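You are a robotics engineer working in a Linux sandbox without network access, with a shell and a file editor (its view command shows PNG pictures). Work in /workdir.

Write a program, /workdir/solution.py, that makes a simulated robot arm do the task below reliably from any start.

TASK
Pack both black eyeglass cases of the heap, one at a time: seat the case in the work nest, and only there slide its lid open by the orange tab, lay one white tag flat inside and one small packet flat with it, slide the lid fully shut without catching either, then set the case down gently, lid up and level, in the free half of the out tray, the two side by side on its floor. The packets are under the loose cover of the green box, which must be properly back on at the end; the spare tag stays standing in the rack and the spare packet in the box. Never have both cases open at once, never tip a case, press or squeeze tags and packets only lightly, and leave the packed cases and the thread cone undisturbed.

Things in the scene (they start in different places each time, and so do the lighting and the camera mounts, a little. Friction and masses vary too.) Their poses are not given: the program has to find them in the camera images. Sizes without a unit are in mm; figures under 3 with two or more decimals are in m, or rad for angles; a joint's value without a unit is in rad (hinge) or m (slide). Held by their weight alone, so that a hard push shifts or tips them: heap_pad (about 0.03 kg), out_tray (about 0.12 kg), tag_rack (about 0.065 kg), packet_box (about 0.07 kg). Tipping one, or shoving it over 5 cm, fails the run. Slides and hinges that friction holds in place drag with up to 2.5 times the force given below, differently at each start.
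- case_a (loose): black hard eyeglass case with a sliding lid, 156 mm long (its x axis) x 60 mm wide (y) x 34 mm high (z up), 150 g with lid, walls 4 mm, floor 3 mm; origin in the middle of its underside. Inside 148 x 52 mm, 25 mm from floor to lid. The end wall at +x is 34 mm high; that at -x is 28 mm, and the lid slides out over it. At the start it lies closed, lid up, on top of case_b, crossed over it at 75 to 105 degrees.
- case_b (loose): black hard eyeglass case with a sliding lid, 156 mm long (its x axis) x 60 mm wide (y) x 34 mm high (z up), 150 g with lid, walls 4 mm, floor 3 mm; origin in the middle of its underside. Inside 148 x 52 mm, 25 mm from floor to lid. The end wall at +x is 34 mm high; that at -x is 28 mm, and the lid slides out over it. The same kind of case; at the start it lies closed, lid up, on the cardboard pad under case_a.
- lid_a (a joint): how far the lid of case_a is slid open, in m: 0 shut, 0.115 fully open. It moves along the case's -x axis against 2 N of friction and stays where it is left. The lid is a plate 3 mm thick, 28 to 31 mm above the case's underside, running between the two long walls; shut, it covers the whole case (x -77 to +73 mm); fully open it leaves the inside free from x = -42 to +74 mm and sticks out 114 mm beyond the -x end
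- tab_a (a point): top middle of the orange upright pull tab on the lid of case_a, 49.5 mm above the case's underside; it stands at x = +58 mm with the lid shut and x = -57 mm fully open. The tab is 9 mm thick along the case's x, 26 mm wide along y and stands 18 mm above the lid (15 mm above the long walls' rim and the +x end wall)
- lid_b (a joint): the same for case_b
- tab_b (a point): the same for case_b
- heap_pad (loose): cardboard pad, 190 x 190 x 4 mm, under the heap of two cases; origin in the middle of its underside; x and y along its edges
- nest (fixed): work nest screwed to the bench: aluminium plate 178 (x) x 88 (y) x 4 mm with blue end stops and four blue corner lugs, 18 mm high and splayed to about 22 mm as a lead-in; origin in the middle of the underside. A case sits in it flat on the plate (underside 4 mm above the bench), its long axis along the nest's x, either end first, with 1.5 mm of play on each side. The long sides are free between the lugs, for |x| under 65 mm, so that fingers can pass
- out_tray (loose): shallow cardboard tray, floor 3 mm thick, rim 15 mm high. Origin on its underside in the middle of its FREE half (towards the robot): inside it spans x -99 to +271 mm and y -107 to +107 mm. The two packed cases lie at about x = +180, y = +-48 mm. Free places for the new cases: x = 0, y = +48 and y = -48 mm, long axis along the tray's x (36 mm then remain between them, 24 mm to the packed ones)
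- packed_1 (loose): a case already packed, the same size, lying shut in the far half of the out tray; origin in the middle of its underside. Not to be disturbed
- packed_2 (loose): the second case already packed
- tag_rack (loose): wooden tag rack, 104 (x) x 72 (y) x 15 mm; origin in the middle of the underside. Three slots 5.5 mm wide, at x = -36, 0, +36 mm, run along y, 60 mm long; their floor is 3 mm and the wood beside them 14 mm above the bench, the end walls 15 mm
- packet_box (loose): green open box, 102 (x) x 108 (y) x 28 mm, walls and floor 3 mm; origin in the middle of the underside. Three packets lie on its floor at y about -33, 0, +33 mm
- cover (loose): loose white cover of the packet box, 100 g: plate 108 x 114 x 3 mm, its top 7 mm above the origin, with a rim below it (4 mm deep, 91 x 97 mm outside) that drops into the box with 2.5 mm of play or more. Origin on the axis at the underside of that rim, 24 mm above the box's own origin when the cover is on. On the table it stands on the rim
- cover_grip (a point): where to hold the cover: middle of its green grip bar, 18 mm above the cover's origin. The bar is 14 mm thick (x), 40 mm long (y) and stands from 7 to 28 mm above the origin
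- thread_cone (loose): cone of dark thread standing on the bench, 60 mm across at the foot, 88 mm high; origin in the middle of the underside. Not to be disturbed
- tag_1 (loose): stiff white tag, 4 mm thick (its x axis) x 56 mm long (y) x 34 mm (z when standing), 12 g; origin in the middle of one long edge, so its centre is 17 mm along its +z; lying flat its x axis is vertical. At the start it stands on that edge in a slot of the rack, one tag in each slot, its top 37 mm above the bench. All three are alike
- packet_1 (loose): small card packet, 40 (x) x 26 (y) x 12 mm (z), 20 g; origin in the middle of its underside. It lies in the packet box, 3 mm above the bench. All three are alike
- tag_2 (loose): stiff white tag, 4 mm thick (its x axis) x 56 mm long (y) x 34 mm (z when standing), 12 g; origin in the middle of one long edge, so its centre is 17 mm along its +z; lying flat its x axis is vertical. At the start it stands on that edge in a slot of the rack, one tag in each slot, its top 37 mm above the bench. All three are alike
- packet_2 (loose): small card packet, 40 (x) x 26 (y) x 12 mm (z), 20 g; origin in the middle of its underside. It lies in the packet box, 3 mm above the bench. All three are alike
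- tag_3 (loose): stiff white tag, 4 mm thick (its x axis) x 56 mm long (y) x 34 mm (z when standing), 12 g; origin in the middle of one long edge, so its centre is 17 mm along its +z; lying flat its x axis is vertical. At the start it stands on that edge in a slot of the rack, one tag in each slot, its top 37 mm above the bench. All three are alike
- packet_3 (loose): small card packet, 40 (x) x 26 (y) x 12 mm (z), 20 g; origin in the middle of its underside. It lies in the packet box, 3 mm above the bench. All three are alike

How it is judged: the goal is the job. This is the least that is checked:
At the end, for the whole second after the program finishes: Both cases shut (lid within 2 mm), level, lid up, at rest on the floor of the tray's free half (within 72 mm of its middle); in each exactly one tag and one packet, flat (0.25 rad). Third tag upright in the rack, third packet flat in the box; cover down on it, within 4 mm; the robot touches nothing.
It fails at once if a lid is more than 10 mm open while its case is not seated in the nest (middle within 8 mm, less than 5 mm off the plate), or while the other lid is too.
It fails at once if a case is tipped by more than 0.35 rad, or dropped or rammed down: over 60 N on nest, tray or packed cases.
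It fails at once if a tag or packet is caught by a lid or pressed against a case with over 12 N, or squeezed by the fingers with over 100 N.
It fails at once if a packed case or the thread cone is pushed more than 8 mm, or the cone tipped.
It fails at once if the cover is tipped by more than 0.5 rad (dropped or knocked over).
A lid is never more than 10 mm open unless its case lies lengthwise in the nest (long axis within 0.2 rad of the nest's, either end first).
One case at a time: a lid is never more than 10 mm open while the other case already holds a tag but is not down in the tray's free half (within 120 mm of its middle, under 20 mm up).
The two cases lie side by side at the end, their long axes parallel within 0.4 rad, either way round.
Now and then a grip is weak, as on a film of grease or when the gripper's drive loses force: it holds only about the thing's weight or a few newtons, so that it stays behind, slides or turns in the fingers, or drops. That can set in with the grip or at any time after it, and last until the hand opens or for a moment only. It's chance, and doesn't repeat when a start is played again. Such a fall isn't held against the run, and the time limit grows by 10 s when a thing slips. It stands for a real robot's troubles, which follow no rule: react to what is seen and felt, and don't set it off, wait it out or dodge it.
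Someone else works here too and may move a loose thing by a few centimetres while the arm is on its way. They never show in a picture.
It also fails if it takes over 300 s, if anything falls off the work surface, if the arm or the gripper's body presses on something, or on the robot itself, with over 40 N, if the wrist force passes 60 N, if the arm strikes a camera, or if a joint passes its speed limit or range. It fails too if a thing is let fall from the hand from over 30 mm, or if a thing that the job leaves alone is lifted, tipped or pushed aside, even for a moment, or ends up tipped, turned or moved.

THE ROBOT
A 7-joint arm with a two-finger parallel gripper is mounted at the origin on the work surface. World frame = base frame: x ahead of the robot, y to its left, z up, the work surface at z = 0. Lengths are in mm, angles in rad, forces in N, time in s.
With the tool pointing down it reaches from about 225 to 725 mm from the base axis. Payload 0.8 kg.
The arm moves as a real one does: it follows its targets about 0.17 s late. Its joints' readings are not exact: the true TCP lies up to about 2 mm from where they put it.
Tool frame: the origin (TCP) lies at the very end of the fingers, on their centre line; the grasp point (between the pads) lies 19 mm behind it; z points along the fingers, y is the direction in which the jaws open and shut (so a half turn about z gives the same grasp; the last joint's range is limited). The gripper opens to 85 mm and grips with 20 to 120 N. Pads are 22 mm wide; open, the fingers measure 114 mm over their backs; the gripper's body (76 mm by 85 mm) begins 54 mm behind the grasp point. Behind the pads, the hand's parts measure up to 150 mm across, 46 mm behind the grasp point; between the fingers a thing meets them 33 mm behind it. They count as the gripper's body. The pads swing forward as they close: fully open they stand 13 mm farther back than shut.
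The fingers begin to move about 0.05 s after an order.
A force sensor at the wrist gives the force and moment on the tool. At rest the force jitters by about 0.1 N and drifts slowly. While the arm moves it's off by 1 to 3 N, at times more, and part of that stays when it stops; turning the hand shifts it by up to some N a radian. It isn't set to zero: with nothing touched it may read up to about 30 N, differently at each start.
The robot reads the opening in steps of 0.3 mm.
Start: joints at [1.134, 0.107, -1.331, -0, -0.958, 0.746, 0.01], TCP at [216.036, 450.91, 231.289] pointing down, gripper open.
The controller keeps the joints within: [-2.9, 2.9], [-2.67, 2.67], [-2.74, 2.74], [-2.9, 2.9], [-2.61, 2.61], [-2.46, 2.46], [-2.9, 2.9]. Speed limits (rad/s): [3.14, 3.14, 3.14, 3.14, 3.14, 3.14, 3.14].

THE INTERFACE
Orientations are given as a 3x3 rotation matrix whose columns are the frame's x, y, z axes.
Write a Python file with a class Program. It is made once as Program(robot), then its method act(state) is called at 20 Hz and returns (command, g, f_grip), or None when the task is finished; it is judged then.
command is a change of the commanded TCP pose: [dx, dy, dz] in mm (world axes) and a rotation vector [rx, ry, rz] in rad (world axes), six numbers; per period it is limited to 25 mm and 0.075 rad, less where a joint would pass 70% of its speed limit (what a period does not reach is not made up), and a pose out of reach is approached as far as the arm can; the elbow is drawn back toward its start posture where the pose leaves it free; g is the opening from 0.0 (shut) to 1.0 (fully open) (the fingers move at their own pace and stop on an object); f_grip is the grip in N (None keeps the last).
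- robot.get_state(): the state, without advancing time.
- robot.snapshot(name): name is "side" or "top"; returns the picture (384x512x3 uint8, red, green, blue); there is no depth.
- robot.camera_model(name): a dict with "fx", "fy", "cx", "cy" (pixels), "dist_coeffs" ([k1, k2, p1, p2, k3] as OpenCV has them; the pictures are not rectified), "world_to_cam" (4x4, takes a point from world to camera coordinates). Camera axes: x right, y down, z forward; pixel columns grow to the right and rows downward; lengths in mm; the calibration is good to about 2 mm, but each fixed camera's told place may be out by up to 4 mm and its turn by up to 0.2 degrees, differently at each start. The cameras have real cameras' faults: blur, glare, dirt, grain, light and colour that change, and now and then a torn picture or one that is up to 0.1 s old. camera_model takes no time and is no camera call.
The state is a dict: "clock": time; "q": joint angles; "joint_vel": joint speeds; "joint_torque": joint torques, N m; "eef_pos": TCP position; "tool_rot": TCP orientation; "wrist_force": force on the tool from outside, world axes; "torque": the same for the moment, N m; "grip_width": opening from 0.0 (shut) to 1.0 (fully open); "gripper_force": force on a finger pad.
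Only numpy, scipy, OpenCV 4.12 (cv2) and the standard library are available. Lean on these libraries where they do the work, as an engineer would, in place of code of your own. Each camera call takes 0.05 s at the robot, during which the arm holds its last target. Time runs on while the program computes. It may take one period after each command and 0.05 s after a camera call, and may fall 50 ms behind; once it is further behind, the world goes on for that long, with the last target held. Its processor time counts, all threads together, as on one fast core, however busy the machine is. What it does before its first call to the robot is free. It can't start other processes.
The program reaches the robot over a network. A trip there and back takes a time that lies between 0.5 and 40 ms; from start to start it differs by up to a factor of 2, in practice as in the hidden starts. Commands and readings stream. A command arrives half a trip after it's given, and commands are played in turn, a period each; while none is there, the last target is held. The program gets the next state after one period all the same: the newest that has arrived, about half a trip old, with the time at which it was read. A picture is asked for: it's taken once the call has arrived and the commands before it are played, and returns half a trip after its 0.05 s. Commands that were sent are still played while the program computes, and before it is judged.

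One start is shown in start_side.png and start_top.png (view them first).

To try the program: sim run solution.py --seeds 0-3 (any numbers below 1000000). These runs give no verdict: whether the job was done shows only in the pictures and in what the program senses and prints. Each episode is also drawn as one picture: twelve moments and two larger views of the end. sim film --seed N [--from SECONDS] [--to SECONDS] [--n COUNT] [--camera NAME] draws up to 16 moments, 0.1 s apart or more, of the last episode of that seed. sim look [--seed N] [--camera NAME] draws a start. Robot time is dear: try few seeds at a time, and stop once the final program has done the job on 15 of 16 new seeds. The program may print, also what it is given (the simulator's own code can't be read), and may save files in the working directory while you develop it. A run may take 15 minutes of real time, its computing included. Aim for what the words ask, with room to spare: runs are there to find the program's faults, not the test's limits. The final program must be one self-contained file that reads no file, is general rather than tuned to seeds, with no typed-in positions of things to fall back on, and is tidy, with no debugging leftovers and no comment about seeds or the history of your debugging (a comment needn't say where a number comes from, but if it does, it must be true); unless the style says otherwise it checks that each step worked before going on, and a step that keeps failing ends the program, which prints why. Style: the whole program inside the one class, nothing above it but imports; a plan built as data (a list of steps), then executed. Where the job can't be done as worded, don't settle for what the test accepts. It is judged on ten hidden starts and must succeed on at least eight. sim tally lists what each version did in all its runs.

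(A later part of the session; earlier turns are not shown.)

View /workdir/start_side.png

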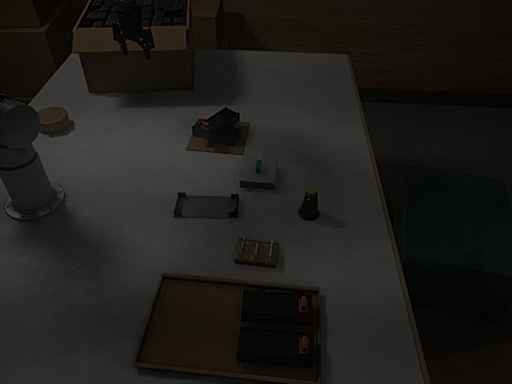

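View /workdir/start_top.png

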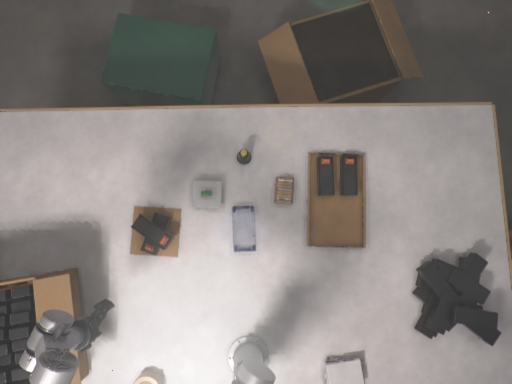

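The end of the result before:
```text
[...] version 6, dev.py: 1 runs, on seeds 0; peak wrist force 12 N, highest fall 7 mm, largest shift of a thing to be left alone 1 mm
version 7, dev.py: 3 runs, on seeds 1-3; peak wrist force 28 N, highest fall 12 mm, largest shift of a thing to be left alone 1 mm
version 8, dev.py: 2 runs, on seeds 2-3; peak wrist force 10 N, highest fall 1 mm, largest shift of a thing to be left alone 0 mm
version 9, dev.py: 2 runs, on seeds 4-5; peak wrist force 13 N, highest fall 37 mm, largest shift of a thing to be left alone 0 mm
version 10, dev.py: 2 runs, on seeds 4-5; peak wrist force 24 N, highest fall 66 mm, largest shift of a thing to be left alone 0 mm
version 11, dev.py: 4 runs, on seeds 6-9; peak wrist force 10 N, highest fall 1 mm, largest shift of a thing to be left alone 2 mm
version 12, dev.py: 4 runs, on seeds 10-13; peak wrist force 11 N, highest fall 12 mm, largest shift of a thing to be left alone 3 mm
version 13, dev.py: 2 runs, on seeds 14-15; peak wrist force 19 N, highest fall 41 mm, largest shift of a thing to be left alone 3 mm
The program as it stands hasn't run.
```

```bash
cd /workdir && cat -n solution.py | sed -n 261,365p
```

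```bash
cd /workdir && cat -n solution.py | sed -n 620,900p
```

```bash
cd /workdir && cat -n solution.py | sed -n '900,$p'; cat draw.py
```

```text
   261	    def shut_lid(self, case):
   262	        """Slide the lid nearly shut, then press it home, which takes the case to the nest's end stop."""
   263	        if self.retrying:
   264	            yield from self.stand_back()
   265	        yield from self.slide(case, self.tab_position(case) if self.retrying else self.tab_left_at, self.TAB_SHUT - 3)
   266	        yield from self.wait(self.LAG)
   267	        yield from self.creep(self.target + [*(self.spin(self.pose[case][3])[:, 0] * 11), 0, 0], 8, 4.5)
   268	        home = self.local(case, self.tool())[0] - self.TAB_SHUT - self.NEST_PLAY
   269	        self.note('shut', home)
   270	        yield from self.move(self.tool() * [1, 1, 0, 0, 0] + self.target * [0, 0, 1, 1, 1])
   271	        yield from self.wait(self.LAG)
   272	        yield from self.let_go(24, 30)
   273	        self.require(-1 < home < 3, "the lid has not come to its stop")
   274	        self.shape[case] = self.CASE
   275	        self.pose[case] = self.at(case, self.NEST_PLAY)
   276	        for item in self.contents(case):
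   277	            del self.pose[item]
   278	
   279	    def stow(self, case):
   280	        """Set a packed case down in the tray, filling the place farther from the nest first."""
   281	        side = np.sign(self.local("tray", self.pose["nest"])[1]) * (-1 if case == "case_a" else 1)
   282	
   283	        def free_place():
   284	            return self.same_way_round(self.at("tray", 0, 48 * side, 3), case)
   285	        if self.retrying:
   286	            yield from self.hunt(case)
   287	        yield from self.take_case(case, free_place())
   288	        yield from self.carry(free_place(), 62)
   289	        self.gauge(case)
   290	        self.locate("tray", slack=4)
   291	        place = free_place()
   292	        yield from self.move(self.holding(self.raised(place, 62)))
   293	        rest = yield from self.set_down(place, 16)
   294	        yield from self.let_go(70, 70)
   295	        self.look()
   296	        self.locate(case)
   297	        self.note('stowed', rest, self.local('tray', self.pose[case]))
   298	        self.require(rest < 10 and self.is_at(case, place, 10, 0.1), "the case is not in its place in the tray")
   299	        self.rides_on[case] = "tray"
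   300	
   301	    def cover_up(self):
   302	        """Put the cover back, stopping short of the box for a last look at it."""
   303	        yield from self.take_cover()
   304	        short = self.at("box", z=24)
   305	        short[:2] *= 1 - 150 / np.hypot(*short[:2])
   306	        yield from self.carry(self.same_way_round(short, "cover"), 30)
   307	        self.look()
   308	        self.locate("box", slack=1.5)
   309	        place = self.same_way_round(self.at("box", z=24), "cover")
   310	        yield from self.carry(place, 14)
   311	        rest = yield from self.insert(place, 9, 2)
   312	        if rest > 2:
   313	            yield from self.park_cover()
   314	            raise self.Setback("the cover does not drop into the box")
   315	        yield from self.let_go(32, 50)
   316	        yield from self.stand_back()
   317	        self.locate("cover")
   318	        self.note('cover', rest, self.local('box', self.pose['cover']))
   319	        self.require(self.is_at("cover", place, 5, 0.08), "the cover is not square on the box")
   320	
   321	    def review(self):
   322	        """A last look at the cases, from clear of everything."""
   323	        yield from self.stand_back()
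   324	        self.locate("tray")
   325	        for case in ("case_a", "case_b"):
   326	            self.locate(case)
   327	            self.note(case, self.local('tray', self.pose[case]))
   328	            self.require(np.hypot(*self.local("tray", self.pose[case])[:2]) < 65, f"{case} is out of place")
   329	
   330	    # --------------------------------------------------------------- handling
   331	
   332	    def take_cover(self):
   333	        def grasp():
   334	            return self.reaching(self.at("cover", z=9.5, yaw=np.pi / 2), 14)
   335	        if self.retrying:
   336	            yield from self.hunt("cover")
   337	        yield from self.approach("cover", grasp, 36)
   338	        yield from self.grip("cover", self.facing(grasp()), 14, 40, 22, spare=8)
   339	
   340	    def park_cover(self):
   341	        spot = np.array([*self.parking, 0, self.pose["cover"][3], 0])
   342	        yield from self.carry(spot, 14)
   343	        yield from self.set_down(spot, 10)
   344	        yield from self.let_go(32, 55)
   345	
   346	    def take_case(self, case, place):
   347	        """Grip a case across its middle, that way round which lets the wrist turn it to place."""
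   348	        tips = 18 if self.pose[case][2] > 30 else 9  # on top of the heap, stay above the lower case's tab
   349	
   350	        def grasp(flip):
   351	            pose = self.reaching(self.at(case, z=tips), 60)
   352	            return self.within_range(self.half_turn(pose) if flip else pose)
   353	
   354	        def strain(flip):
   355	            last = self.within_range(self.half_turn(place) if flip else place)
   356	            return max(abs(self.wrist(grasp(flip))), abs(self.wrist(last)))
   357	        flip = min((False, True), key=strain)
   358	        yield from self.approach(case, lambda: grasp(flip), 85 if self.retrying else 78, either_way=False)
   359	        yield from self.grip(case, grasp(flip), 60, 50, 42 - tips, spare=23 - tips)
   360	
   361	    def slide(self, case, start, end):
   362	        """Grip the tab and draw it along the case, yielding to forces across the lid's track."""
   363	        grasp = self.over_case(case, start, 0, 38)
   364	        self.opening = 26.0
   365	        yield from self.travel(self.raised(grasp, 18), 66)
```

```text
   620	        yield command
   621	        if self.held and self.width() < self.held_width - 4:
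   622	            lost, self.held = self.held, None
   623	            self.opening = self.held_width
   624	            raise self.Setback(f"{lost} slipped out of the fingers")
   625	        if self.held in self.pose:
   626	            self.pose[self.held] = self.in_hand()
   627	
   628	    def wait(self, periods):
   629	        for _ in range(periods):
   630	            yield from self.step(self.target)
   631	
   632	    def move(self, pose, speed=350.0):
   633	        start, change = self.target, pose - self.target
   634	        distance = np.linalg.norm(change[:3])
   635	        angle = max(abs(change[3]), abs(self.wrist(pose) - self.wrist(start))) + 1.3 * abs(change[4])
   636	        if distance < 0.05 and angle < 0.001:
   637	            return
   638	        seconds = max(distance / speed / 0.7, angle / 1.4 / 0.7, np.sqrt(distance / 250), np.sqrt(angle / 2))
   639	        rest = self.force()
   640	        for share in self.ramp(int(seconds / self.PERIOD) + 1, 0.3)[1:]:
   641	            yield from self.step(start + change * share)
   642	            if np.linalg.norm(self.force() - rest) > 22:
   643	                yield from self.recoil()
   644	                raise self.Setback("the hand ran into something")
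   645	
   646	    def travel(self, pose, height, either_way=True):
   647	        """Go up, across and down to a tool pose."""
   648	        pose = self.facing(pose) if either_way else self.within_range(pose)
   649	        if np.hypot(*(pose - self.target)[:2]) > 10 or abs(pose[3] - self.target[3]) > 0.2:
   650	            yield from self.move(self.raised(self.target, max(height - self.target[2], 0)))
   651	            yield from self.move(self.raised(pose, max(height - pose[2], 0)))
   652	        yield from self.move(pose)
   653	
   654	    def settle(self, tolerance=0.6):
   655	        """Wait for the arm to catch up. If it stops short with nothing in its way, make up the rest."""
   656	        rest = self.force()
   657	        for period in range(48):
   658	            turn = Rotation.from_matrix(self.frame(self.target) @ self.state["tool_rot"].T).as_rotvec()
   659	            shift = (self.target - self.tool())[:3]
   660	            if np.linalg.norm(shift) < tolerance and np.linalg.norm(turn) < 0.007:
   661	                return
   662	            if period == 22:
   663	                self.note('unsettled', shift, turn)
   664	                if np.linalg.norm(self.force() - rest) > 4:
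   665	                    return
   666	                self.owed = np.concatenate([shift, turn])
   667	            yield from self.wait(1)
   668	
   669	    def creep(self, pose, speed, limit):
   670	        """Move slowly and straight; stop and return True on meeting more than limit newtons."""
   671	        start, change = self.target, pose - self.target
   672	        distance = np.linalg.norm(change[:3])
   673	        rest = self.force()
   674	        shares = np.linspace(0, 1, int(distance / speed / self.PERIOD) + 2)[1:]
   675	        for share in [*shares, *[1] * (self.LAG - 1)]:
   676	            yield from self.step(start + change * share)
   677	            if (rest - self.force()) @ change[:3] > limit * distance:
   678	                yield from self.recoil()
   679	                return True
   680	        return False
   681	
   682	    def recoil(self):
   683	        """Take back the commands that the arm has not yet followed."""
   684	        back = (self.tool() - self.target) * [1, 1, 1, 0, 0]
   685	        steps = int(np.linalg.norm(back) / 15) + 1
   686	        for _ in range(steps):
   687	            yield from self.step(self.target + back / steps)
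   688	
   689	    def feel(self, pose, speed=12, limit=3):
   690	        """Creep towards pose and return the tool pose at the first touch."""
   691	        yield from self.wait(self.LAG)
   692	        pose = self.facing(pose)
   693	        self.require((yield from self.creep(pose, speed, limit)), "felt nothing where something should be")
   694	        return self.tool()
   695	
   696	    def close_on(self, width, squeeze):
   697	        """Close slowly and lightly, so as not to jolt the thing, and only then squeeze."""
   698	        self.squeeze = 20.0
   699	        while self.opening > width - 8:
   700	            self.opening -= 4 if self.opening > width + 10 else 1.5
   701	            yield from self.wait(1)
   702	        self.opening = 0.0
   703	        yield from self.wait(2)
   704	        self.squeeze = float(squeeze)
   705	        yield from self.set_jaws(0)
   706	
   707	    def set_jaws(self, opening):
   708	        self.opening = float(opening)
   709	        yield from self.wait(3)
   710	        for _ in range(30):
   711	            before = self.width()
   712	            yield from self.wait(2)
   713	            if abs(self.width() - before) < 0.4:
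   714	                return
   715	
   716	    # --------------------------------------------------------------- geometry
   717	
   718	    @staticmethod
   719	    def wrapped(angle):
   720	        return (angle + np.pi) % (2 * np.pi) - np.pi
   721	
   722	    @staticmethod
   723	    def spin(yaw, pitch=0.0):
   724	        c, s, cp, sp = np.cos(yaw), np.sin(yaw), np.cos(pitch), np.sin(pitch)
   725	        return np.array([[c * cp, -s, c * sp], [s * cp, c, s * sp], [-sp, 0, cp]])
   726	
   727	    def frame(self, pose):
   728	        return self.spin(*pose[3:]) * [1, -1, -1]
   729	
   730	    @staticmethod
   731	    def ramp(steps, ease):
   732	        """Shares from 0 to 1 that speed up and slow down over the fraction ease at either end."""
   733	        t = (np.arange(steps) + 0.5) / steps
   734	        rate = np.sin(np.minimum(np.minimum(t, 1 - t) / ease, 1) * np.pi / 2) ** 2
   735	        return np.append(0, np.cumsum(rate) / rate.sum())
   736	
   737	    @staticmethod
   738	    def raised(pose, height):
   739	        return pose + [0, 0, height, 0, 0]
   740	
   741	    @staticmethod
   742	    def half_turn(pose):
   743	        return pose * [1, 1, 1, 1, -1] + [0, 0, 0, np.pi, 0]
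   744	
   745	    @staticmethod
   746	    def wrist(pose):
   747	        """How far a tool pose turns the last joint."""
   748	        return pose[3] - np.arctan2(pose[1], pose[0])
   749	
   750	    def within_range(self, pose):
   751	        return pose + [0, 0, 0, self.wrapped(self.wrist(pose)) - self.wrist(pose), 0]
   752	
   753	    def facing(self, pose):
   754	        """Of a tool pose and its half turn, the one in the wrist's range that is nearer the tool."""
   755	        return min((self.within_range(p) for p in (pose, self.half_turn(pose))),
   756	                   key=lambda p: (abs(self.wrist(p)) + abs(p[4]) > self.WRIST_RANGE, abs(p[3] - self.target[3])))
   757	
   758	    def same_way_round(self, place, name):
   759	        return self.half_turn(place) if np.cos(place[3] - self.pose[name][3]) < 0 else place
   760	
   761	    def reaching(self, tips, width):
   762	        """The tool pose that puts the fingertips at tips; they swing back as the jaws open."""
   763	        swing = 56.9 - np.sqrt(57.15 ** 2 - (width / 2 - 5.5) ** 2)
   764	        return tips + [*(self.frame(tips)[:, 2] * swing), 0, 0]
   765	
   766	    # ------------------------------------------------------ model of the bench
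   767	
   768	    def add(self, name, shape, pose, rides_on=None):
   769	        self.shape[name], self.pose[name] = shape, pose
   770	        if rides_on:
   771	            self.rides_on[name] = rides_on
   772	
   773	    def riders(self, name):
   774	        return [other for other in self.pose if self.rides_on.get(other) == name]
   775	
   776	    def put(self, name, pose):
   777	        """Move a thing in the model, with whatever rides on it."""
   778	        offsets = {other: self.local(name, self.pose[other]) for other in self.riders(name)}
   779	        self.pose[name] = pose
   780	        for other, offset in offsets.items():
   781	            self.pose[other] = np.array([*(pose[:3] + self.spin(pose[3]) @ offset[:3]), pose[3] + offset[3], offset[4]])
   782	
   783	    def at(self, name, x=0.0, y=0.0, z=0.0, yaw=0.0, pitch=0.0):
   784	        """A pose given in a thing's frame."""
   785	        pose = self.pose[name]
   786	        return np.array([*(pose[:3] + self.spin(*pose[3:]) @ [x, y, z]), pose[3] + yaw, pose[4] + pitch])
   787	
   788	    def over_case(self, case, x, y, z, pitch=0.0):
   789	        """A pose in a case's frame whose y axis, that of the jaws or of an item, runs along the case."""
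   790	        return self.at(case, x, y, z, np.pi / 2, pitch)
   791	
   792	    def local(self, name, pose):
   793	        """A pose in the frame of a level thing."""
   794	        own = self.pose[name]
   795	        return np.array([*(self.spin(own[3]).T @ (pose - own)[:3]), self.wrapped(pose[3] - own[3]), pose[4]])
   796	
   797	    def is_at(self, name, pose, distance, angle):
   798	        offset = self.local(name, pose)
   799	        return np.hypot(*offset[:2]) < distance and abs(offset[3]) < angle
   800	
   801	    def size(self, item):
   802	        return 2.0 * np.array(self.shape[item][0][1:6:2])
   803	
   804	    def inside(self, item, holder):
   805	        x0, x1, y0, y1 = self.shape[holder][0][:4]
   806	        x, y = self.local(holder, self.pose[item])[:2]
   807	        return x0 < x < x1 and y0 < y < y1
   808	
   809	    def contents(self, case):
   810	        return [name for name in self.pose if name.startswith(("tag", "packet")) and self.inside(name, case)]
   811	
   812	    def lies_in(self, item, case):
   813	        """Whether an item lies flat and well below the track of the lid."""
   814	        height, _, pitch = self.local(case, self.pose[item])[2:]
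   815	        return self.inside(item, case) and abs(pitch) < 0.25 and height < 18
   816	
   817	    def corners(self, name, pose=None):
   818	        pose = self.pose[name] if pose is None else pose
   819	        points = [(x, y, z) for box in self.shape[name] for x in box[:2] for y in box[2:4] for z in box[4:6]]
   820	        return pose[:3] + np.array(points) @ self.spin(*pose[3:]).T
   821	
   822	    def footprint(self, name, pose=None, margin=0.0):
   823	        """A thing's outline on the bench as an OpenCV rotated rectangle."""
   824	        middle, size, angle = cv2.minAreaRect(np.float32(self.corners(name, pose)[:, :2]))
   825	        return middle, [side + 2.0 * margin for side in size], angle
   826	
   827	    def neighbours(self, name, pose, margin):
   828	        own = self.footprint(name, pose, margin)
   829	        return [other for other in self.pose
   830	                if other != name and cv2.rotatedRectangleIntersection(own, self.footprint(other))[0]]
   831	
   832	    def headroom(self, name, place):
   833	        """The height of the tallest thing that the held one passes over on its way to place."""
   834	        change = place - self.pose[name]
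   835	        change[3] = self.holding(place)[3] - self.target[3]
   836	        passed = {other for share in np.linspace(0, 1, 12)
   837	                  for other in self.neighbours(name, self.pose[name] + change * share, 15)}
   838	        return max([self.corners(other)[:, 2].max() for other in passed], default=0)
   839	
   840	    def ground(self, item, points):
   841	        """The height of the highest level thing, other than an item, under each of some points."""
   842	        heights = np.zeros(len(points))
   843	        for other, own in self.pose.items():
   844	            if other != item and abs(own[4]) < 0.3 and np.hypot(*(own[:2] - points[0, :2])) < 350:
   845	                x, y, _ = ((points - own[:3]) @ self.spin(own[3])).T
   846	                for x0, x1, y0, y1, _, z1, _ in self.shape[other]:
   847	                    heights = np.maximum(heights, (own[2] + z1) * ((x0 < x) & (x < x1) & (y0 < y) & (y < y1)))
   848	        return heights
   849	
   850	    @staticmethod
   851	    def lattice(xs, ys, z):
   852	        return np.array([(x, y, z) for x in xs for y in ys])
   853	
   854	    def resting(self, item, pose):
   855	        """The pose, at the height at which the item comes to bear on what is under it."""
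   856	        width, length, thickness = self.size(item)
   857	        underside = self.lattice(np.linspace(-0.5, 0.5, 9) * (width - 6), np.linspace(-0.5, 0.5, 13) * (length - 6),
   858	                                 -thickness / 2) @ self.spin(*pose[3:]).T
   859	        height = (self.ground(item, pose[:3] + underside) - underside[:, 2]).max() + 3 * abs(np.sin(pose[4]))
   860	        return np.array([*pose[:2], height, *pose[3:]])
   861	
   862	    def fingers_fit(self, item, tips, opening):
   863	        """Whether the open fingers can come down to tips without meeting another thing."""
   864	        across = opening / 2 + np.arange(0, 16, 2.5)
   865	        points = tips[:3] + self.lattice(np.arange(-12, 13, 3), [*across, *-across], 0) @ self.spin(tips[3]).T
   866	        return self.ground(item, points).max() < tips[2] + 1.5
   867	
   868	    def free_spot(self, item, near, radius, routes=()):
   869	        """Bare bench for a thing, near a pose but off the routes from the nest to some other poses."""
   870	        colours = self.views["top"][2]
   871	        busy = np.uint8(self.rectify("top", colours["brown"] + colours["dark"] ** 4, 0) > 0.9)
   872	        for end, half_width in routes:
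   873	            cv2.line(busy, self.cell(self.pose["nest"]), self.cell(end), 1, int(2 * half_width / self.CELL))
   874	        for name in self.pose:
   875	            self.stamp(busy, self.footprint(name), 1)
   876	        room = cv2.distanceTransform(1 - busy, cv2.DIST_L2, 5) * self.CELL
   877	        x, y = self.grid()
   878	        reach = np.hypot(x, y)
   879	        cost = np.hypot(x - near[0], y - near[1]) + 10 * np.maximum(radius - room, 0)
   880	        best = np.where((reach > 300) & (reach < 680), cost, np.inf).argmin()
   881	        self.require(room.flat[best] > 0.7 * radius, f"there is no room to put {item} down")
   882	        return np.array([x.flat[best], y.flat[best]])
   883	
   884	    # --------------------------------------------------------------- pictures
   885	
   886	    def project(self, camera, points):
   887	        model = self.cameras[camera]
   888	        k1, k2, p1, p2, k3 = model["dist_coeffs"]
   889	        seen = points @ model["world_to_cam"][:3, :3].T + model["world_to_cam"][:3, 3]
   890	        x, y = seen[..., 0] / seen[..., 2], seen[..., 1] / seen[..., 2]
   891	        r = x * x + y * y
   892	        gain = 1 + r * (k1 + r * (k2 + r * k3))
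   893	        return np.stack([model["fx"] * (x * gain + 2 * p1 * x * y + p2 * (r + 2 * x * x)) + model["cx"],
   894	                         model["fy"] * (y * gain + 2 * p2 * x * y + p1 * (r + 2 * y * y)) + model["cy"]], -1)
   895	
   896	    def grid(self):
   897	        x0, x1, y0, y1 = self.AREA
   898	        return np.meshgrid(np.arange(x0, x1, self.CELL), np.arange(y0, y1, self.CELL), indexing="ij")
   899	
   900	    def cell(self, point):
```

```text
   900	    def cell(self, point):
   901	        return int((point[1] - self.AREA[2]) / self.CELL + 0.5), int((point[0] - self.AREA[0]) / self.CELL + 0.5)
   902	
   903	    def stamp(self, plane, rectangle, value):
   904	        cv2.fillConvexPoly(plane, np.array([self.cell(corner) for corner in cv2.boxPoints(rectangle)]), value)
   905	
   906	    def rectify(self, camera, image, z):
   907	        """An image as a map of the level plane at height z."""
   908	        x, y = (axis[1::3, 1::3] for axis in self.grid())
   909	        pixels = self.project(camera, np.stack([x, y, np.full_like(x, z)], -1)).astype(np.float32)
   910	        return cv2.remap(image, cv2.resize(pixels, None, fx=3, fy=3), None, cv2.INTER_LINEAR)
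   911	
   912	    def look(self):
   913	        """With each camera take the median of three pictures and balance it so that the bench is white."""
   914	        for camera in self.cameras:
   915	            a, b, c = (self.robot.snapshot(camera) for _ in range(3))
   916	            image = np.maximum(np.minimum(a, b), np.minimum(np.maximum(a, b), c)).astype(np.float32)
   917	            self.state = self.robot.get_state()
   918	            clear = self.clear_of_arm(camera, image.shape[:2])
   919	            bench = self.rectify(camera, image, 0)[::3, ::3][self.rectify(camera, clear, 0)[::3, ::3] > 0]
   920	            level = bench.sum(1)
   921	            low, high = np.percentile(level, [50, 80])
   922	            image /= np.maximum(bench[(level >= low) & (level <= high)].mean(0), 1)
   923	            self.views[camera] = image, clear, self.colours(image)
   924	
   925	    def clear_of_arm(self, camera, size):
   926	        """A mask that is 0 on a generous outline of the fingers, the hand and the arm."""
   927	        tool, half = self.tool(), self.width() / 2
   928	        parts = [(15, half, half + 17, -45, 0), (15, -half - 17, -half, -45, 0),
   929	                 (22, -62 - half / 3, 62 + half / 3, -115, -42), (48, -48, 48, -300, -70)]
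   930	        hulls = [tool[:3] + np.array([(x, y, z) for x in (-hx, hx) for y in (y0, y1) for z in (z0, z1)])
   931	                 @ self.frame(tool).T for hx, y0, y1, z0, z1 in parts]
   932	        wrist = tool[:3] - 290 * self.frame(tool)[:, 2]
   933	        radial = self.spin(np.arctan2(wrist[1], wrist[0]))
   934	        joint = np.array([(x, y, z) for x in (-50, 50) for y in (-100, 100) for z in (-50, 50)]) @ radial.T
   935	        forearm = wrist + radial @ [-110, 0, 130]
   936	        hulls += [np.vstack([wrist + joint, forearm + joint]), np.vstack([forearm + joint, [0, 0, 550] + joint])]
   937	        clear = np.ones(size, np.float32)
   938	        for points in hulls:
   939	            cv2.fillConvexPoly(clear, cv2.convexHull(np.rint(self.project(camera, points)).astype(np.int32)), 0)
   940	        return clear
   941	
   942	    @staticmethod
   943	    def colours(image):
   944	        """How much each pixel shows of each colour, from 0 to 1."""
   945	        r, g, b = cv2.split(cv2.GaussianBlur(image, (0, 0), 0.6))
   946	        grey = (r + g + b) / 3
   947	        scale = grey + 0.15
   948	        brown = np.clip(((r - b) / scale - 0.06) / 0.2, 0, 1)
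   949	        green = np.clip(((g - np.maximum(r, b)) / scale - 0.03) / 0.2, 0, 1)
   950	        levels = {"brown": brown,
   951	                  "green": green,
   952	                  "orange": np.minimum(r - 2 * g + b, 2 * (r - b) - 0.05) / scale / 0.15 - 0.2,
   953	                  "blue": ((b - np.maximum(r, g)) / scale - 0.02) / 0.15,
   954	                  "dark": np.clip((0.9 - grey) / 0.4, 0, 1) - brown - green}
   955	        return {colour: np.clip(level, 0, 1) for colour, level in levels.items()}
   956	
   957	    def mark_new(self, item):
   958	        """Add the colour "new": what has changed since the item was touched, and could be the item."""
   959	        for camera, (image, clear, colours) in self.views.items():
   960	            now, then = (cv2.GaussianBlur(picture, (0, 0), 0.7) for picture in (image, self.before[camera][0]))
   961	            change = now - then
   962	            change -= cv2.blur(np.clip(change, -0.05, 0.05), (41, 41))
   963	            amount = abs(change).max(2)
   964	            threshold = np.maximum(0.45 * cv2.dilate(amount, np.ones((5, 5))), 4 * np.median(amount[clear > 0]) + 0.008)
   965	            if item.startswith("tag"):
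   966	                threshold = np.maximum(threshold, 0.25 * (0.9 - then.mean(2)))
   967	                likely = (1 - colours["brown"]) * np.clip((now.mean(2) / (then.mean(2) + 0.01) - 0.7) / 0.1, 0, 1)
   968	            else:
   969	                threshold = np.maximum(threshold, 0.08)
   970	                likely = np.minimum(1.5 * (colours["brown"] + colours["blue"]), 1) * (1 - colours["green"])
   971	            new = np.clip(2 * amount / threshold - 1.5, 0, 1) * likely * clear * self.before[camera][1]
   972	            new = cv2.morphologyEx(np.float32(new), cv2.MORPH_CLOSE, np.ones((3, 3)))
   973	            colours["new"] = cv2.GaussianBlur(new, (0, 0), 0.7)
   974	
   975	    # ---------------------------------------------------------- finding things
   976	
   977	    def pattern(self, name):
   978	        """A thing's look as weighted patches: (layer, x, y, half x, half y, weight).
   979	        A layer is a colour and the heights at which the thing has it."""
   980	        def border(layer, hx, hy, weight=1.0):
   981	            return [patch for s in (-1, 1) for patch in ((layer, s * (hx + 4.5), 0, 4.5, hy, -weight / 4),
   982	                                                         (layer, 0, s * (hy + 4.5), hx, 4.5, -weight / 4))]
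   983	        corners = [(sx, sy) for sx in (-1, 1) for sy in (-1, 1)]
   984	        lugs, bar, walls, tab = ("blue", 15), ("green", 10, 26), ("green", 2, 26), ("orange", 34, 46)
   985	        card, wood, body, new = ("brown", 4), ("brown", 2, 13), ("dark", 4, 31), ("new", 0)
   986	        case = [(tab, 58, 0, 8, 14, 1), (body, -17, 0, 60, 28, 1), (("brown", 32), -17, 0, 60, 28, -0.5)]
   987	        case += border(body, 78, 30, 0.6)
   988	        return {
   989	            "case": case,
   990	            "packed": case,
   991	            "tab": [(tab, 0, 0, 8, 14, 1)] + border(tab, 14, 19, 0.5),
   992	            "nest": [(lugs, 78 * sx, 30 * sy, 10, 8, 0.25) for sx, sy in corners] + [(lugs, 0, 0, 55, 40, -1)],
   993	            "cover": [(bar, 0, 0, 7, 20, 1)] + border(bar, 7, 20),
   994	            "box": [(walls, 40, 0, 11, 54, 0.5), (walls, -40, 0, 11, 54, 0.5)] + border(walls, 51, 54),
   995	            "rack": [(wood, 0, 0, 52, 36, 1)] + border(wood, 52, 36),
   996	            "pad": [(card, 75 * sx, 75 * sy, 20, 20, 0.25) for sx, sy in corners]
   997	            + [(("dark", 50), 0, 0, 30, 30, 0.5)] + border(card, 95, 95),
   998	            "tray": [(wood, 0, 0, 102, 110, 0.6), (wood, -96, 0, 6, 110, 0.2), (wood, -108, 0, 6, 110, -0.2)]
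   999	            + [patch for s in (-1, 1) for patch in ((wood, 86, 104 * s, 188, 6, 0.2), (wood, 86, 116 * s, 188, 6, -0.2),
  1000	                                                    (body, 180, 48 * s, 78, 30, 0.2))],
  1001	            "packet": [(("brown", 6), 0, 0, 13, 20, 1)] + border(("brown", 6), 13, 20, 0.5),
  1002	            "stray": [(new, 0, 0, 15, 25, 1), (new, 0, 0, 5, 25, 0.5)] + border(new, 17, 28, 0.5),
  1003	        }[name.split("_")[0]]
  1004	
  1005	    def lookalikes(self, name, colour):
  1006	        """The footprints of other things that would pass for a thing in one colour."""
  1007	        if name == "rack":
  1008	            return [self.footprint(other, margin=6) for other in ("pad", "tray")]
  1009	        if name.startswith("packet"):
  1010	            return [self.footprint(other) for other in self.pose if other != name and other.startswith("packet")]
  1011	        if colour == "orange":
  1012	            return [(self.at(other, self.TAB_SHUT)[:2].tolist(), (26.0, 36.0), float(np.degrees(self.pose[other][3])))
  1013	                    for other in self.pose if not name.endswith(other) and self.shape[other] == self.CASE]
  1014	        return []
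  1015	
  1016	    def colour_map(self, name, layer, base, lead):
  1017	        """Where a colour shows at all the heights of a layer, by the cameras that see each cell."""
  1018	        colour, *heights = layer
  1019	        total, weight = 0, 0
  1020	        for camera, (_, clear, colours) in self.views.items():
  1021	            both = cv2.merge([colours[colour], clear * (4 if camera == lead else 1)])
  1022	            level, trust = cv2.split(np.min([self.rectify(camera, both, base + z) for z in heights], 0))
  1023	            total, weight = total + level * trust, weight + trust
  1024	        plane = total / np.maximum(weight, 1)
  1025	        for rectangle in self.lookalikes(name, colour):
  1026	            self.stamp(plane, rectangle, 0)
  1027	        return plane
  1028	
  1029	    def spot(self, name, z, yaws, near=None, radius=0, lead=None, least=0.1):
  1030	        """Find a thing roughly, by matching its pattern near a pose or all over the bench."""
  1031	        pattern = self.pattern(name)
  1032	        maps = {layer: self.colour_map(name, layer, z, lead) for layer in {patch[0] for patch in pattern}}
  1033	        low, high = np.array(self.AREA[::2]), np.array(self.AREA[1::2])
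  1034	        middle = (low + high) / 2 if near is None else near[:2]
  1035	        edges = np.rint(np.array([(x - hx, x + hx, y - hy, y + hy) for _, x, y, hx, hy, _ in pattern])
  1036	                        / self.CELL + 0.5).astype(int)
  1037	        mu, mv = abs(edges[:, :2]).max(), abs(edges[:, 2:]).max()
  1038	        best, found = -np.inf, None
  1039	        for yaw in yaws:
  1040	            turn = self.spin(yaw)[:2, :2]
  1041	            span = abs(turn.T) @ (high - low) / 2 if near is None else np.full(2, radius)
  1042	            nu, nv = (span / self.CELL).astype(int)
  1043	            origin = (middle - low) / self.CELL - turn @ [nu + mu, nv + mv]
  1044	            warp = np.column_stack([turn[::-1, ::-1], origin[::-1]])
  1045	            sums = {layer: cv2.integral(cv2.warpAffine(plane, warp, (2 * (nv + mv) + 1, 2 * (nu + mu) + 1),
  1046	                                                       flags=cv2.INTER_LINEAR | cv2.WARP_INVERSE_MAP),
  1047	                                        sdepth=cv2.CV_32F) for layer, plane in maps.items()}
  1048	            score = 0
  1049	            for patch, (u0, u1, v0, v1) in zip(pattern, edges):
  1050	                a, b, c, d = (sums[patch[0]][mu + u:mu + u + 2 * nu + 1, mv + v:mv + v + 2 * nv + 1]
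  1051	                              for u in (u0, u1) for v in (v0, v1))
  1052	                score = score + (a - b - c + d) * float(patch[5] / ((u1 - u0) * (v1 - v0)))
  1053	            if score.max() > best:
  1054	                index = np.array(np.unravel_index(score.argmax(), score.shape))
  1055	                best, found = score.max(), np.array([*(middle + turn @ (index - [nu, nv]) * self.CELL), z, yaw, 0])
  1056	        self.note('spot', name, best, found)
  1057	        self.require(best > least, f"{name} is not to be seen")
  1058	        return found
  1059	
  1060	    def locate(self, name, radius=60, slack=0.0, only_if_sure=False):
  1061	        """Find a thing again near where it was. A shift of less than slack is put down to the cameras."""
  1062	        was = self.pose[name]
  1063	        pose, match = self.fit(name)
  1064	        self.put(name, self.spot(name, was[2], was[3] + np.arange(-0.45, 0.46, 0.075), was, radius, least=-1))
  1065	        self.pose[name][4] = was[4]
  1066	        if not self.is_at(name, pose, 5, 0.15):
  1067	            pose, match = max((pose, match), self.fit(name), key=lambda option: option[1])
  1068	        self.put(name, was)
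  1069	        self.note('locate', name, pose - was, match)
  1070	        if only_if_sure and match < self.GOOD_MATCH:
  1071	            return
  1072	        self.require(match > 0.15, f"{name} cannot be made out")
  1073	        if not self.is_at(name, pose, slack, slack / 80):
  1074	            self.put(name, pose)
  1075	
  1076	    def tab_position(self, case):
  1077	        own = self.pose[case]
  1078	        return self.local(case, self.spot(f"tab_{case}", own[2], [own[3]], own, 70))[0]
  1079	
  1080	    def find_case(self, case, z, was):
  1081	        """Find a case by its tab, in the view from above, and try its body in each direction from there."""
  1082	        self.pose[case] = was
  1083	        tab = self.spot(f"tab_{case}", z, was[3] + np.array([-0.5, 0, 0.5]), self.at(case, self.TAB_SHUT), 150, "top")
  1084	        options = []
  1085	        for yaw in was[3] + np.arange(-1.5, 1.51, 0.1):
  1086	            pose = np.array([*(tab[:3] - self.spin(yaw)[:, 0] * self.TAB_SHUT), yaw, 0])
  1087	            self.pose[case] = pose
  1088	            explained, area = self.compare("top", self.scene(case), pose, np.eye(5)[:1], 1.0)[2]
  1089	            options.append((explained / max(area, 1), pose))
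  1090	        fits = []
  1091	        for _, self.pose[case] in sorted(options, key=lambda option: -option[0])[:3]:
  1092	            fits.append(self.fit(case, cameras=["top"]))
  1093	        self.note('find', fits)
  1094	        return max(fits, key=lambda option: option[1])[0]
  1095	
  1096	    def lifted_to(self, pose, z):
  1097	        """The pose at height z that looks the same from above."""
  1098	        ray = pose[:3] - np.linalg.inv(self.cameras["top"]["world_to_cam"])[:3, 3]
  1099	        return pose + [*(ray * (z - pose[2]) / ray[2]), 0, 0]
  1100	
  1101	    def stayed_home(self, item, holder):
  1102	        """Whether an item's place in its rack or box still looks from above as it did with the item in it."""
  1103	        if item not in self.rides_on:
  1104	            return False
  1105	        last_seen = self.pose[item]
  1106	        self.pose[item] = self.at(holder, *self.home[1])
  1107	        self.locate(holder, only_if_sure=True)
  1108	        half_x, half_y = (7, 24) if holder == "rack" else (11, 21)
  1109	
  1110	        def patch(views, pose, margin):
  1111	            xs, ys = (np.arange(-half - margin, half + margin + 1, 1.5) for half in (half_x, half_y))
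  1112	            points = pose[:3] + self.lattice(xs, ys, 6) @ self.spin(pose[3]).T
  1113	            pixels = np.float32(self.project("top", points).reshape(len(xs), len(ys), 2))
  1114	            return cv2.remap(views["top"][0], pixels, None, cv2.INTER_LINEAR)
  1115	        likeness = cv2.matchTemplate(patch(self.views, self.pose[item], 4.5), patch(self.before, self.home[0], 0),
  1116	                                     cv2.TM_CCOEFF_NORMED).max()
  1117	        self.note('home', likeness)
  1118	        if likeness < 0.8:
  1119	            self.pose[item] = last_seen
  1120	            del self.rides_on[item]
  1121	        return item in self.rides_on
< truncated lines 223-236 >
...t(start + v @ steps), np.zeros(len(free)), method="Nelder-Mead",
  1136	                              options=options)
  1137	            return self.resting(item, start + result.x @ steps), result.fun
  1138	
  1139	        def starts(pitches, shifts, turns):
  1140	            return sorted((rough + [*(self.spin(rough[3])[:2, 0] * shift), 0, turn, pitch]
  1141	                           for pitch in pitches for shift in shifts for turn in turns), key=misfit)
  1142	        pose, error = refined(starts([0], (-4, 0, 4), (-0.6, -0.3, 0, 0.3, 0.6))[0], self.PLANAR)
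  1143	        self.note('trace flat', pose, error)
  1144	        if error > 0.22:
  1145	            leaning = starts((-1.55, -1.2, -0.8, -0.4, 0.4, 0.8, 1.2), (-12, -6, 0, 6, 12), [0])[:3]
  1146	            other, other_error = min((refined(start, self.PLANAR + (self.PITCH,)) for start in leaning),
  1147	                                     key=lambda option: option[1])
  1148	            self.note('trace free', other, other_error)
  1149	            if other_error < error - 0.1:
  1150	                pose, error = other, other_error
  1151	        self.require(error < 0.65, f"{item} cannot be found")
  1152	        pose[4] = self.wrapped(2 * pose[4]) / 2
  1153	        self.pose[item] = self.half_turn(pose) if pose[4] > 0 else pose
  1154	        if item.startswith("packet") and not pose[4]:
  1155	            fits = []
  1156	            for self.pose[item] in (pose, self.half_turn(pose)):
  1157	                fits.append(self.fit(item))
  1158	            fitted, match = max(fits, key=lambda option: option[1])
  1159	            self.note('packet fit', fitted, match)
  1160	            self.pose[item] = fitted if match > 0.6 else pose
  1161	
  1162	    # -------------------------------------------------- painting and matching
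  1163	
  1164	    def scene(self, name):
  1165	        """The faces of a thing and of its neighbours, cut at every level and sorted from the bench up,
  1166	        which is the order to paint them in for a camera that looks down on them all."""
  1167	        group = [name] + self.riders(name)
  1168	        names = group + [other for other in self.neighbours(name, self.pose[name], 12) if other not in group]
  1169	        levels = sorted({round(self.pose[other][2] + z, 1) for other in names if not self.pose[other][4]
  1170	                         for box in self.shape[other] for z in box[4:6]})
  1171	        tints, faces = {("bench",): 0}, []
  1172	        for other in names:
  1173	            pose = self.pose[other]
  1174	            for x0, x1, y0, y1, z0, z1, material in self.shape[other]:
  1175	                ring = [(x0, y0), (x1, y0), (x1, y1), (x0, y1)]
  1176	                cuts = [z0] + [z - pose[2] for z in levels if z0 + 1 < z - pose[2] < z1 - 1] + [z1]
  1177	                quads = [("top", [(*p, z1) for p in ring]), ("bottom", [(*p, z0) for p in ring[::-1]])]
  1178	                quads += [(side, [(*a, low), (*b, low), (*b, high), (*a, high)])
  1179	                          for side, (a, b) in enumerate(zip(ring, ring[1:] + ring[:1]))
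  1180	                          for low, high in zip(cuts, cuts[1:])]
  1181	                for side, quad in quads:
  1182	                    points = pose[:3] + np.array(quad) @ self.spin(*pose[3:]).T
  1183	                    tint = tints.setdefault((material, other, side), len(tints))
  1184	                    faces.append((0.99 * points[:, 2].max() + 0.01 * points[:, 2].min(), other in group, tint, points))
  1185	        faces.sort(key=lambda face: face[0])
  1186	        _, moving, tint, points = map(np.array, zip(*faces))
  1187	        pose = self.pose[name]
  1188	        points[moving] = (points[moving] - pose[:3]) @ self.spin(*pose[3:])
  1189	        return {"moving": moving, "tint": tint, "points": points, "material": np.array([key[0] for key in tints])}
  1190	
  1191	    def outline(self, camera, scene, pose):
  1192	        points = scene["points"].copy()
  1193	        points[scene["moving"]] = pose[:3] + points[scene["moving"]] @ self.spin(*pose[3:]).T
  1194	        return self.project(camera, points)
  1195	
  1196	    def window(self, camera, scene, pose, margin):
  1197	        """The rows and columns of the picture round the scene's moving thing."""
  1198	        pixels = self.outline(camera, scene, pose)[scene["moving"]].reshape(-1, 2)
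  1199	        limit = np.array(self.views[camera][1].shape[::-1])
  1200	        low = np.clip(pixels.min(0).astype(int) - margin, 0, limit - 8)
  1201	        high = np.clip(pixels.max(0).astype(int) + margin + 1, low + 8, limit)
  1202	        return np.s_[low[1]:high[1], low[0]:high[0]]
  1203	
  1204	    def paint(self, camera, scene, pose, window, alone=False):
  1205	        """The tint that shows at each fine pixel of a window, with the moving thing at pose."""
  1206	        rows, columns = window
  1207	        corners = (self.outline(camera, scene, pose) - [columns.start, rows.start] + 0.5) * self.FINE - 0.5
  1208	        a, b = corners[:, 2] - corners[:, 0], corners[:, 3] - corners[:, 1]
  1209	        shown = (a[:, 0] * b[:, 1] < a[:, 1] * b[:, 0]) & (scene["moving"] | (not alone))
  1210	        canvas = np.zeros([(span.stop - span.start) * self.FINE for span in window], np.uint8)
  1211	        for quad, tint in zip(np.rint(corners[shown] * 16).astype(np.int32), scene["tint"][shown].tolist()):
  1212	            cv2.fillConvexPoly(canvas, quad, tint, cv2.LINE_8, 4)
  1213	        return canvas
  1214	
  1215	    def overlap(self, item, pose):
  1216	        """How well what shows of an item at pose matches what is new in the pictures, from 0 to 1."""
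  1217	        was, self.pose[item] = self.pose[item], pose
  1218	        scene = self.scene(item)
  1219	        self.pose[item] = was
  1220	        shared, total = 0, 1e-6
  1221	        for camera, (_, clear, colours) in self.views.items():
  1222	            window = self.window(camera, scene, pose, 6)
  1223	            shows = np.float32(self.paint(camera, scene, pose, window) <= scene["tint"][scene["moving"]].max())
  1224	            shows *= self.paint(camera, scene, pose, window, alone=True) > 0
  1225	            shows = cv2.resize(shows, clear[window].shape[::-1], interpolation=cv2.INTER_AREA)
  1226	            shows = cv2.GaussianBlur(shows, (0, 0), 1.0) * clear[window]
  1227	            shared += 2 * (shows * colours["new"][window]).sum()
  1228	            total += (shows ** 2).sum() + (colours["new"][window] ** 2).sum()
  1229	        return shared / total
  1230	
  1231	    def compare(self, camera, scene, pose, nudges, blur):
  1232	        """Paint the scene in the colours that match the picture best. Return the normal equations
  1233	        for nudging the moving thing, and how much of the picture's detail is explained."""
  1234	        window = self.window(camera, scene, pose, 6)
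  1235	        image, clear = (layer[window] for layer in self.views[camera][:2])
  1236	        (h, w), fine, count = clear.shape, self.FINE, len(scene["material"])
  1237	        visible = cv2.erode(clear, np.ones((3, 3)))
  1238	        used = cv2.dilate(self.paint(camera, scene, pose, window, alone=True)[1::fine, 1::fine], np.ones((5, 5))) > 0
  1239	        used &= visible > 0
  1240	        if used.sum() < 40:
  1241	            return np.zeros((len(nudges),) * 2), np.zeros(len(nudges)), np.zeros(2)
  1242	        reach = (2 * int(3 + 2 * blur) + 1,) * 2
  1243	        share = cv2.blur(visible, reach)[used][:, None]
  1244	        sigma = np.hypot(self.LENS_BLUR[camera], blur)
  1245	
  1246	        def detail(picture, sigma):
  1247	            picture = cv2.GaussianBlur(picture, (0, 0), sigma).reshape(h, w, -1)
  1248	            return picture[used] - cv2.blur(picture * visible[..., None], reach).reshape(h, w, -1)[used] / share
  1249	
  1250	        observed = detail(image ** 0.6, blur)
  1251	        cells = (np.arange(h * fine)[:, None] // fine * w + np.arange(w * fine) // fine) * count
  1252	        areas = np.bincount((cells + self.paint(camera, scene, pose, window)).ravel(), minlength=h * w * count)
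  1253	        areas = areas.reshape(h, w, count)
  1254	        present = np.flatnonzero(areas.any((0, 1)))
  1255	        basis = detail(np.ascontiguousarray(areas[..., present], np.float32) / fine ** 2, sigma)
  1256	        alike = scene["material"][present] == scene["material"][present, None]
  1257	        prior = 1.001 * np.eye(len(present)) - alike / alike.sum(1)
  1258	
  1259	        # Whitening the residual's colours plays down shadows, and the weights play down glints.
  1260	        weights = np.ones(len(observed))
  1261	        for _ in range(2):
  1262	            solver = np.linalg.solve(basis.T * weights @ basis + prior, basis.T * weights)
  1263	            palette = solver @ observed
  1264	            residual = observed - basis @ palette
  1265	            noise = np.cov(residual.T, aweights=weights)
  1266	            whiten = np.linalg.cholesky(np.linalg.inv(noise + np.eye(3) * (np.trace(noise) / 30 + 1e-6)))
  1267	            weights = 1 / (1 + ((residual @ whiten) ** 2).sum(1) / 9)
  1268	        table = np.zeros((256, 1, 3), np.float32)
  1269	        table[present, 0] = palette
  1270	
  1271	        def render(at):
  1272	            canvas = cv2.merge([self.paint(camera, scene, at, window)] * 3)
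  1273	            return cv2.resize(cv2.LUT(canvas, table), (w, h), interpolation=cv2.INTER_AREA)
  1274	
  1275	        slopes = np.array([detail(render(pose + nudge) - render(pose - nudge), sigma) / 2 for nudge in nudges])
  1276	        slopes = (slopes - basis @ (solver @ slopes)) @ whiten
  1277	        weighted = (slopes * weights[:, None]).reshape(len(nudges), -1)
  1278	        explained = 1 - (residual ** 2).sum() / max((observed ** 2).sum(), 1e-9)
  1279	        return (weighted @ slopes.reshape(len(nudges), -1).T, weighted @ (residual @ whiten).ravel(),
  1280	                np.array([explained, 1]) * used.sum())
  1281	
  1282	    def fit(self, name, free=PLANAR, cameras=("top", "side")):
  1283	        """Refine a thing's pose until its painted model lines up with the pictures.
  1284	        Return the pose and the share of the pictures' detail that it explains."""
  1285	        scene, pose = self.scene(name), self.pose[name]
  1286	        nudges = np.eye(5) * 4 / max(self.footprint(name)[1])
  1287	        nudges[:3, :3] = 1.5 * self.spin(pose[3]).T
  1288	        nudges = nudges[list(free)]
  1289	        for blur, tolerance in ((1.3, 0.6), (0.5, 0.15)):
  1290	            for _ in range(5):
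  1291	                normal, pull, match = map(sum, zip(*(self.compare(camera, scene, pose, nudges, blur)
  1292	                                                     for camera in cameras)))
  1293	                change = np.clip(1.2 * np.linalg.solve(normal + 0.05 * np.eye(len(free)), pull), -3, 3)
  1294	                pose = pose + change @ nudges
  1295	                if abs(change).max() < tolerance:
  1296	                    break
  1297	        return pose, match[0] / max(match[1], 1)
  1298	
  1299	    def register(self, nest):
  1300	        """Shift and turn both cameras so that they agree with each other and with the felt nest."""
  1301	        mounts = {camera: np.linalg.inv(model["world_to_cam"]) for camera, model in self.cameras.items()}
  1302	
  1303	        def effect(camera, pose):
  1304	            ray = self.raised(pose, 20)[:3] - mounts[camera][:3, 3]
  1305	            onto_plane = np.eye(3)[:2] - np.outer(ray[:2], [0, 0, 1]) / ray[2]
  1306	            block = onto_plane @ np.hstack([np.eye(3), np.cross(np.eye(3), ray).T])
  1307	            return np.hstack([block * (camera == other) for other in mounts])
  1308	
  1309	        rows = [effect("top", seen["top"]) - effect("side", seen["side"]) for seen in self.sightings.values()]
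  1310	        gaps = [(seen["side"] - seen["top"])[:2] for seen in self.sightings.values()]
  1311	        for camera, seen in self.sightings["nest"].items():
  1312	            rows.append(effect(camera, nest))
  1313	            gaps.append((nest - seen)[:2])
  1314	        rows, gaps = np.vstack(rows), np.concatenate(gaps)
  1315	        prior = np.diag(np.tile([3.0] * 3 + [0.002] * 3, 2) ** -2.0)
  1316	        weights = np.ones(len(gaps))
  1317	        for _ in range(6):
  1318	            errors = np.linalg.solve(rows.T * weights @ rows + prior, rows.T * weights @ gaps)
  1319	            weights = 1 / (1 + ((gaps - rows @ errors) / 2) ** 2)
  1320	        self.note('register', errors, gaps - rows @ errors)
  1321	        for (camera, mount), error in zip(mounts.items(), errors.reshape(2, 6)):
  1322	            mount[:3, 3] += error[:3]
  1323	            mount[:3, :3] = Rotation.from_rotvec(error[3:]).as_matrix() @ mount[:3, :3]
  1324	            self.cameras[camera]["world_to_cam"] = np.linalg.inv(mount)
import numpy as np,cv2
def draw(p,cam,centre,r=150,size=450,names=None,over=True,img=None):
    u=p.project(cam,np.array(centre[:3],float));rp=int(abs(p.project(cam,np.array(centre[:3],float)+([r,0,0] if cam=='side' else [0,r,0]))-u).max());u=u.astype(int);Z=size/(2*rp)
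    im=cv2.getRectSubPix(np.float32(p.views[cam][0]),(2*rp,2*rp),(u[0]-.5,u[1]-.5));im=(np.clip(cv2.resize(im,(size,size),interpolation=cv2.INTER_CUBIC),0,1.35)**.6*210).astype(np.uint8)
    if over:
        m=cv2.resize(cv2.getRectSubPix(np.float32(p.views[cam][1]),(2*rp,2*rp),(u[0]-.5,u[1]-.5)),(size,size))<.5
        cv2.drawContours(im,cv2.findContours(np.uint8(m),cv2.RETR_LIST,cv2.CHAIN_APPROX_SIMPLE)[0],-1,(255,0,255))
        for n in names or p.pose:
            P=p.pose[n]
            for x0,x1,y0,y1,z0,z1,_ in p.shape[n]:
                q=(p.project(cam,np.array([[x0,y0,z1],[x1,y0,z1],[x1,y1,z1],[x0,y1,z1]])@p.spin(*P[3:]).T+P[:3])-u+rp+.5)*Z-.5
                cv2.polylines(im,[np.rint(q).astype(np.int32)],True,(0,255,0))
    return im
def sheet(T,n,f='o.png'):
    T=T+[T[0]*0]*(-len(T)%n);cv2.imwrite(f,np.vstack([np.hstack(T[i:i+n]) for i in range(0,len(T),n)])[...,::-1])
import pickle
np.set_printoptions(precision=2,suppress=True,linewidth=200)
_c={}
def load(seed,i):
    from solution import Program
    import copy
    k=pickle.load(open(f'log/s{seed}/{i}.pk','rb'));p=Program.__new__(Program);p.__dict__.update(copy.deepcopy(k['at']));p.state=k['state'];p.views={}
    for c,b in k['img'].items():
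        im=cv2.copyMakeBorder(np.float32(cv2.imdecode(b,1))/140,60,0,80,72,cv2.BORDER_REPLICATE)
        p.views[c]=(im,np.float32(np.unpackbits(k['clear'][c]).reshape(384,512)),p.colours(im))
    return p
if __name__=='__main__':
    import sys
    T=[]
    for a in sys.argv[1:]:
        s,i,n,*o=a.split(':');p=load(s,int(i))
        for c in('top','side'):T.append(draw(p,c,(p.pose[n] if n!='tool' else p.tool()*[1,1,0,1,1])+[0,0,20,0,0],int(o[1]) if len(o)>1 else 130,over=not o or o[0]=='1'))
    sheet(T,4)
```

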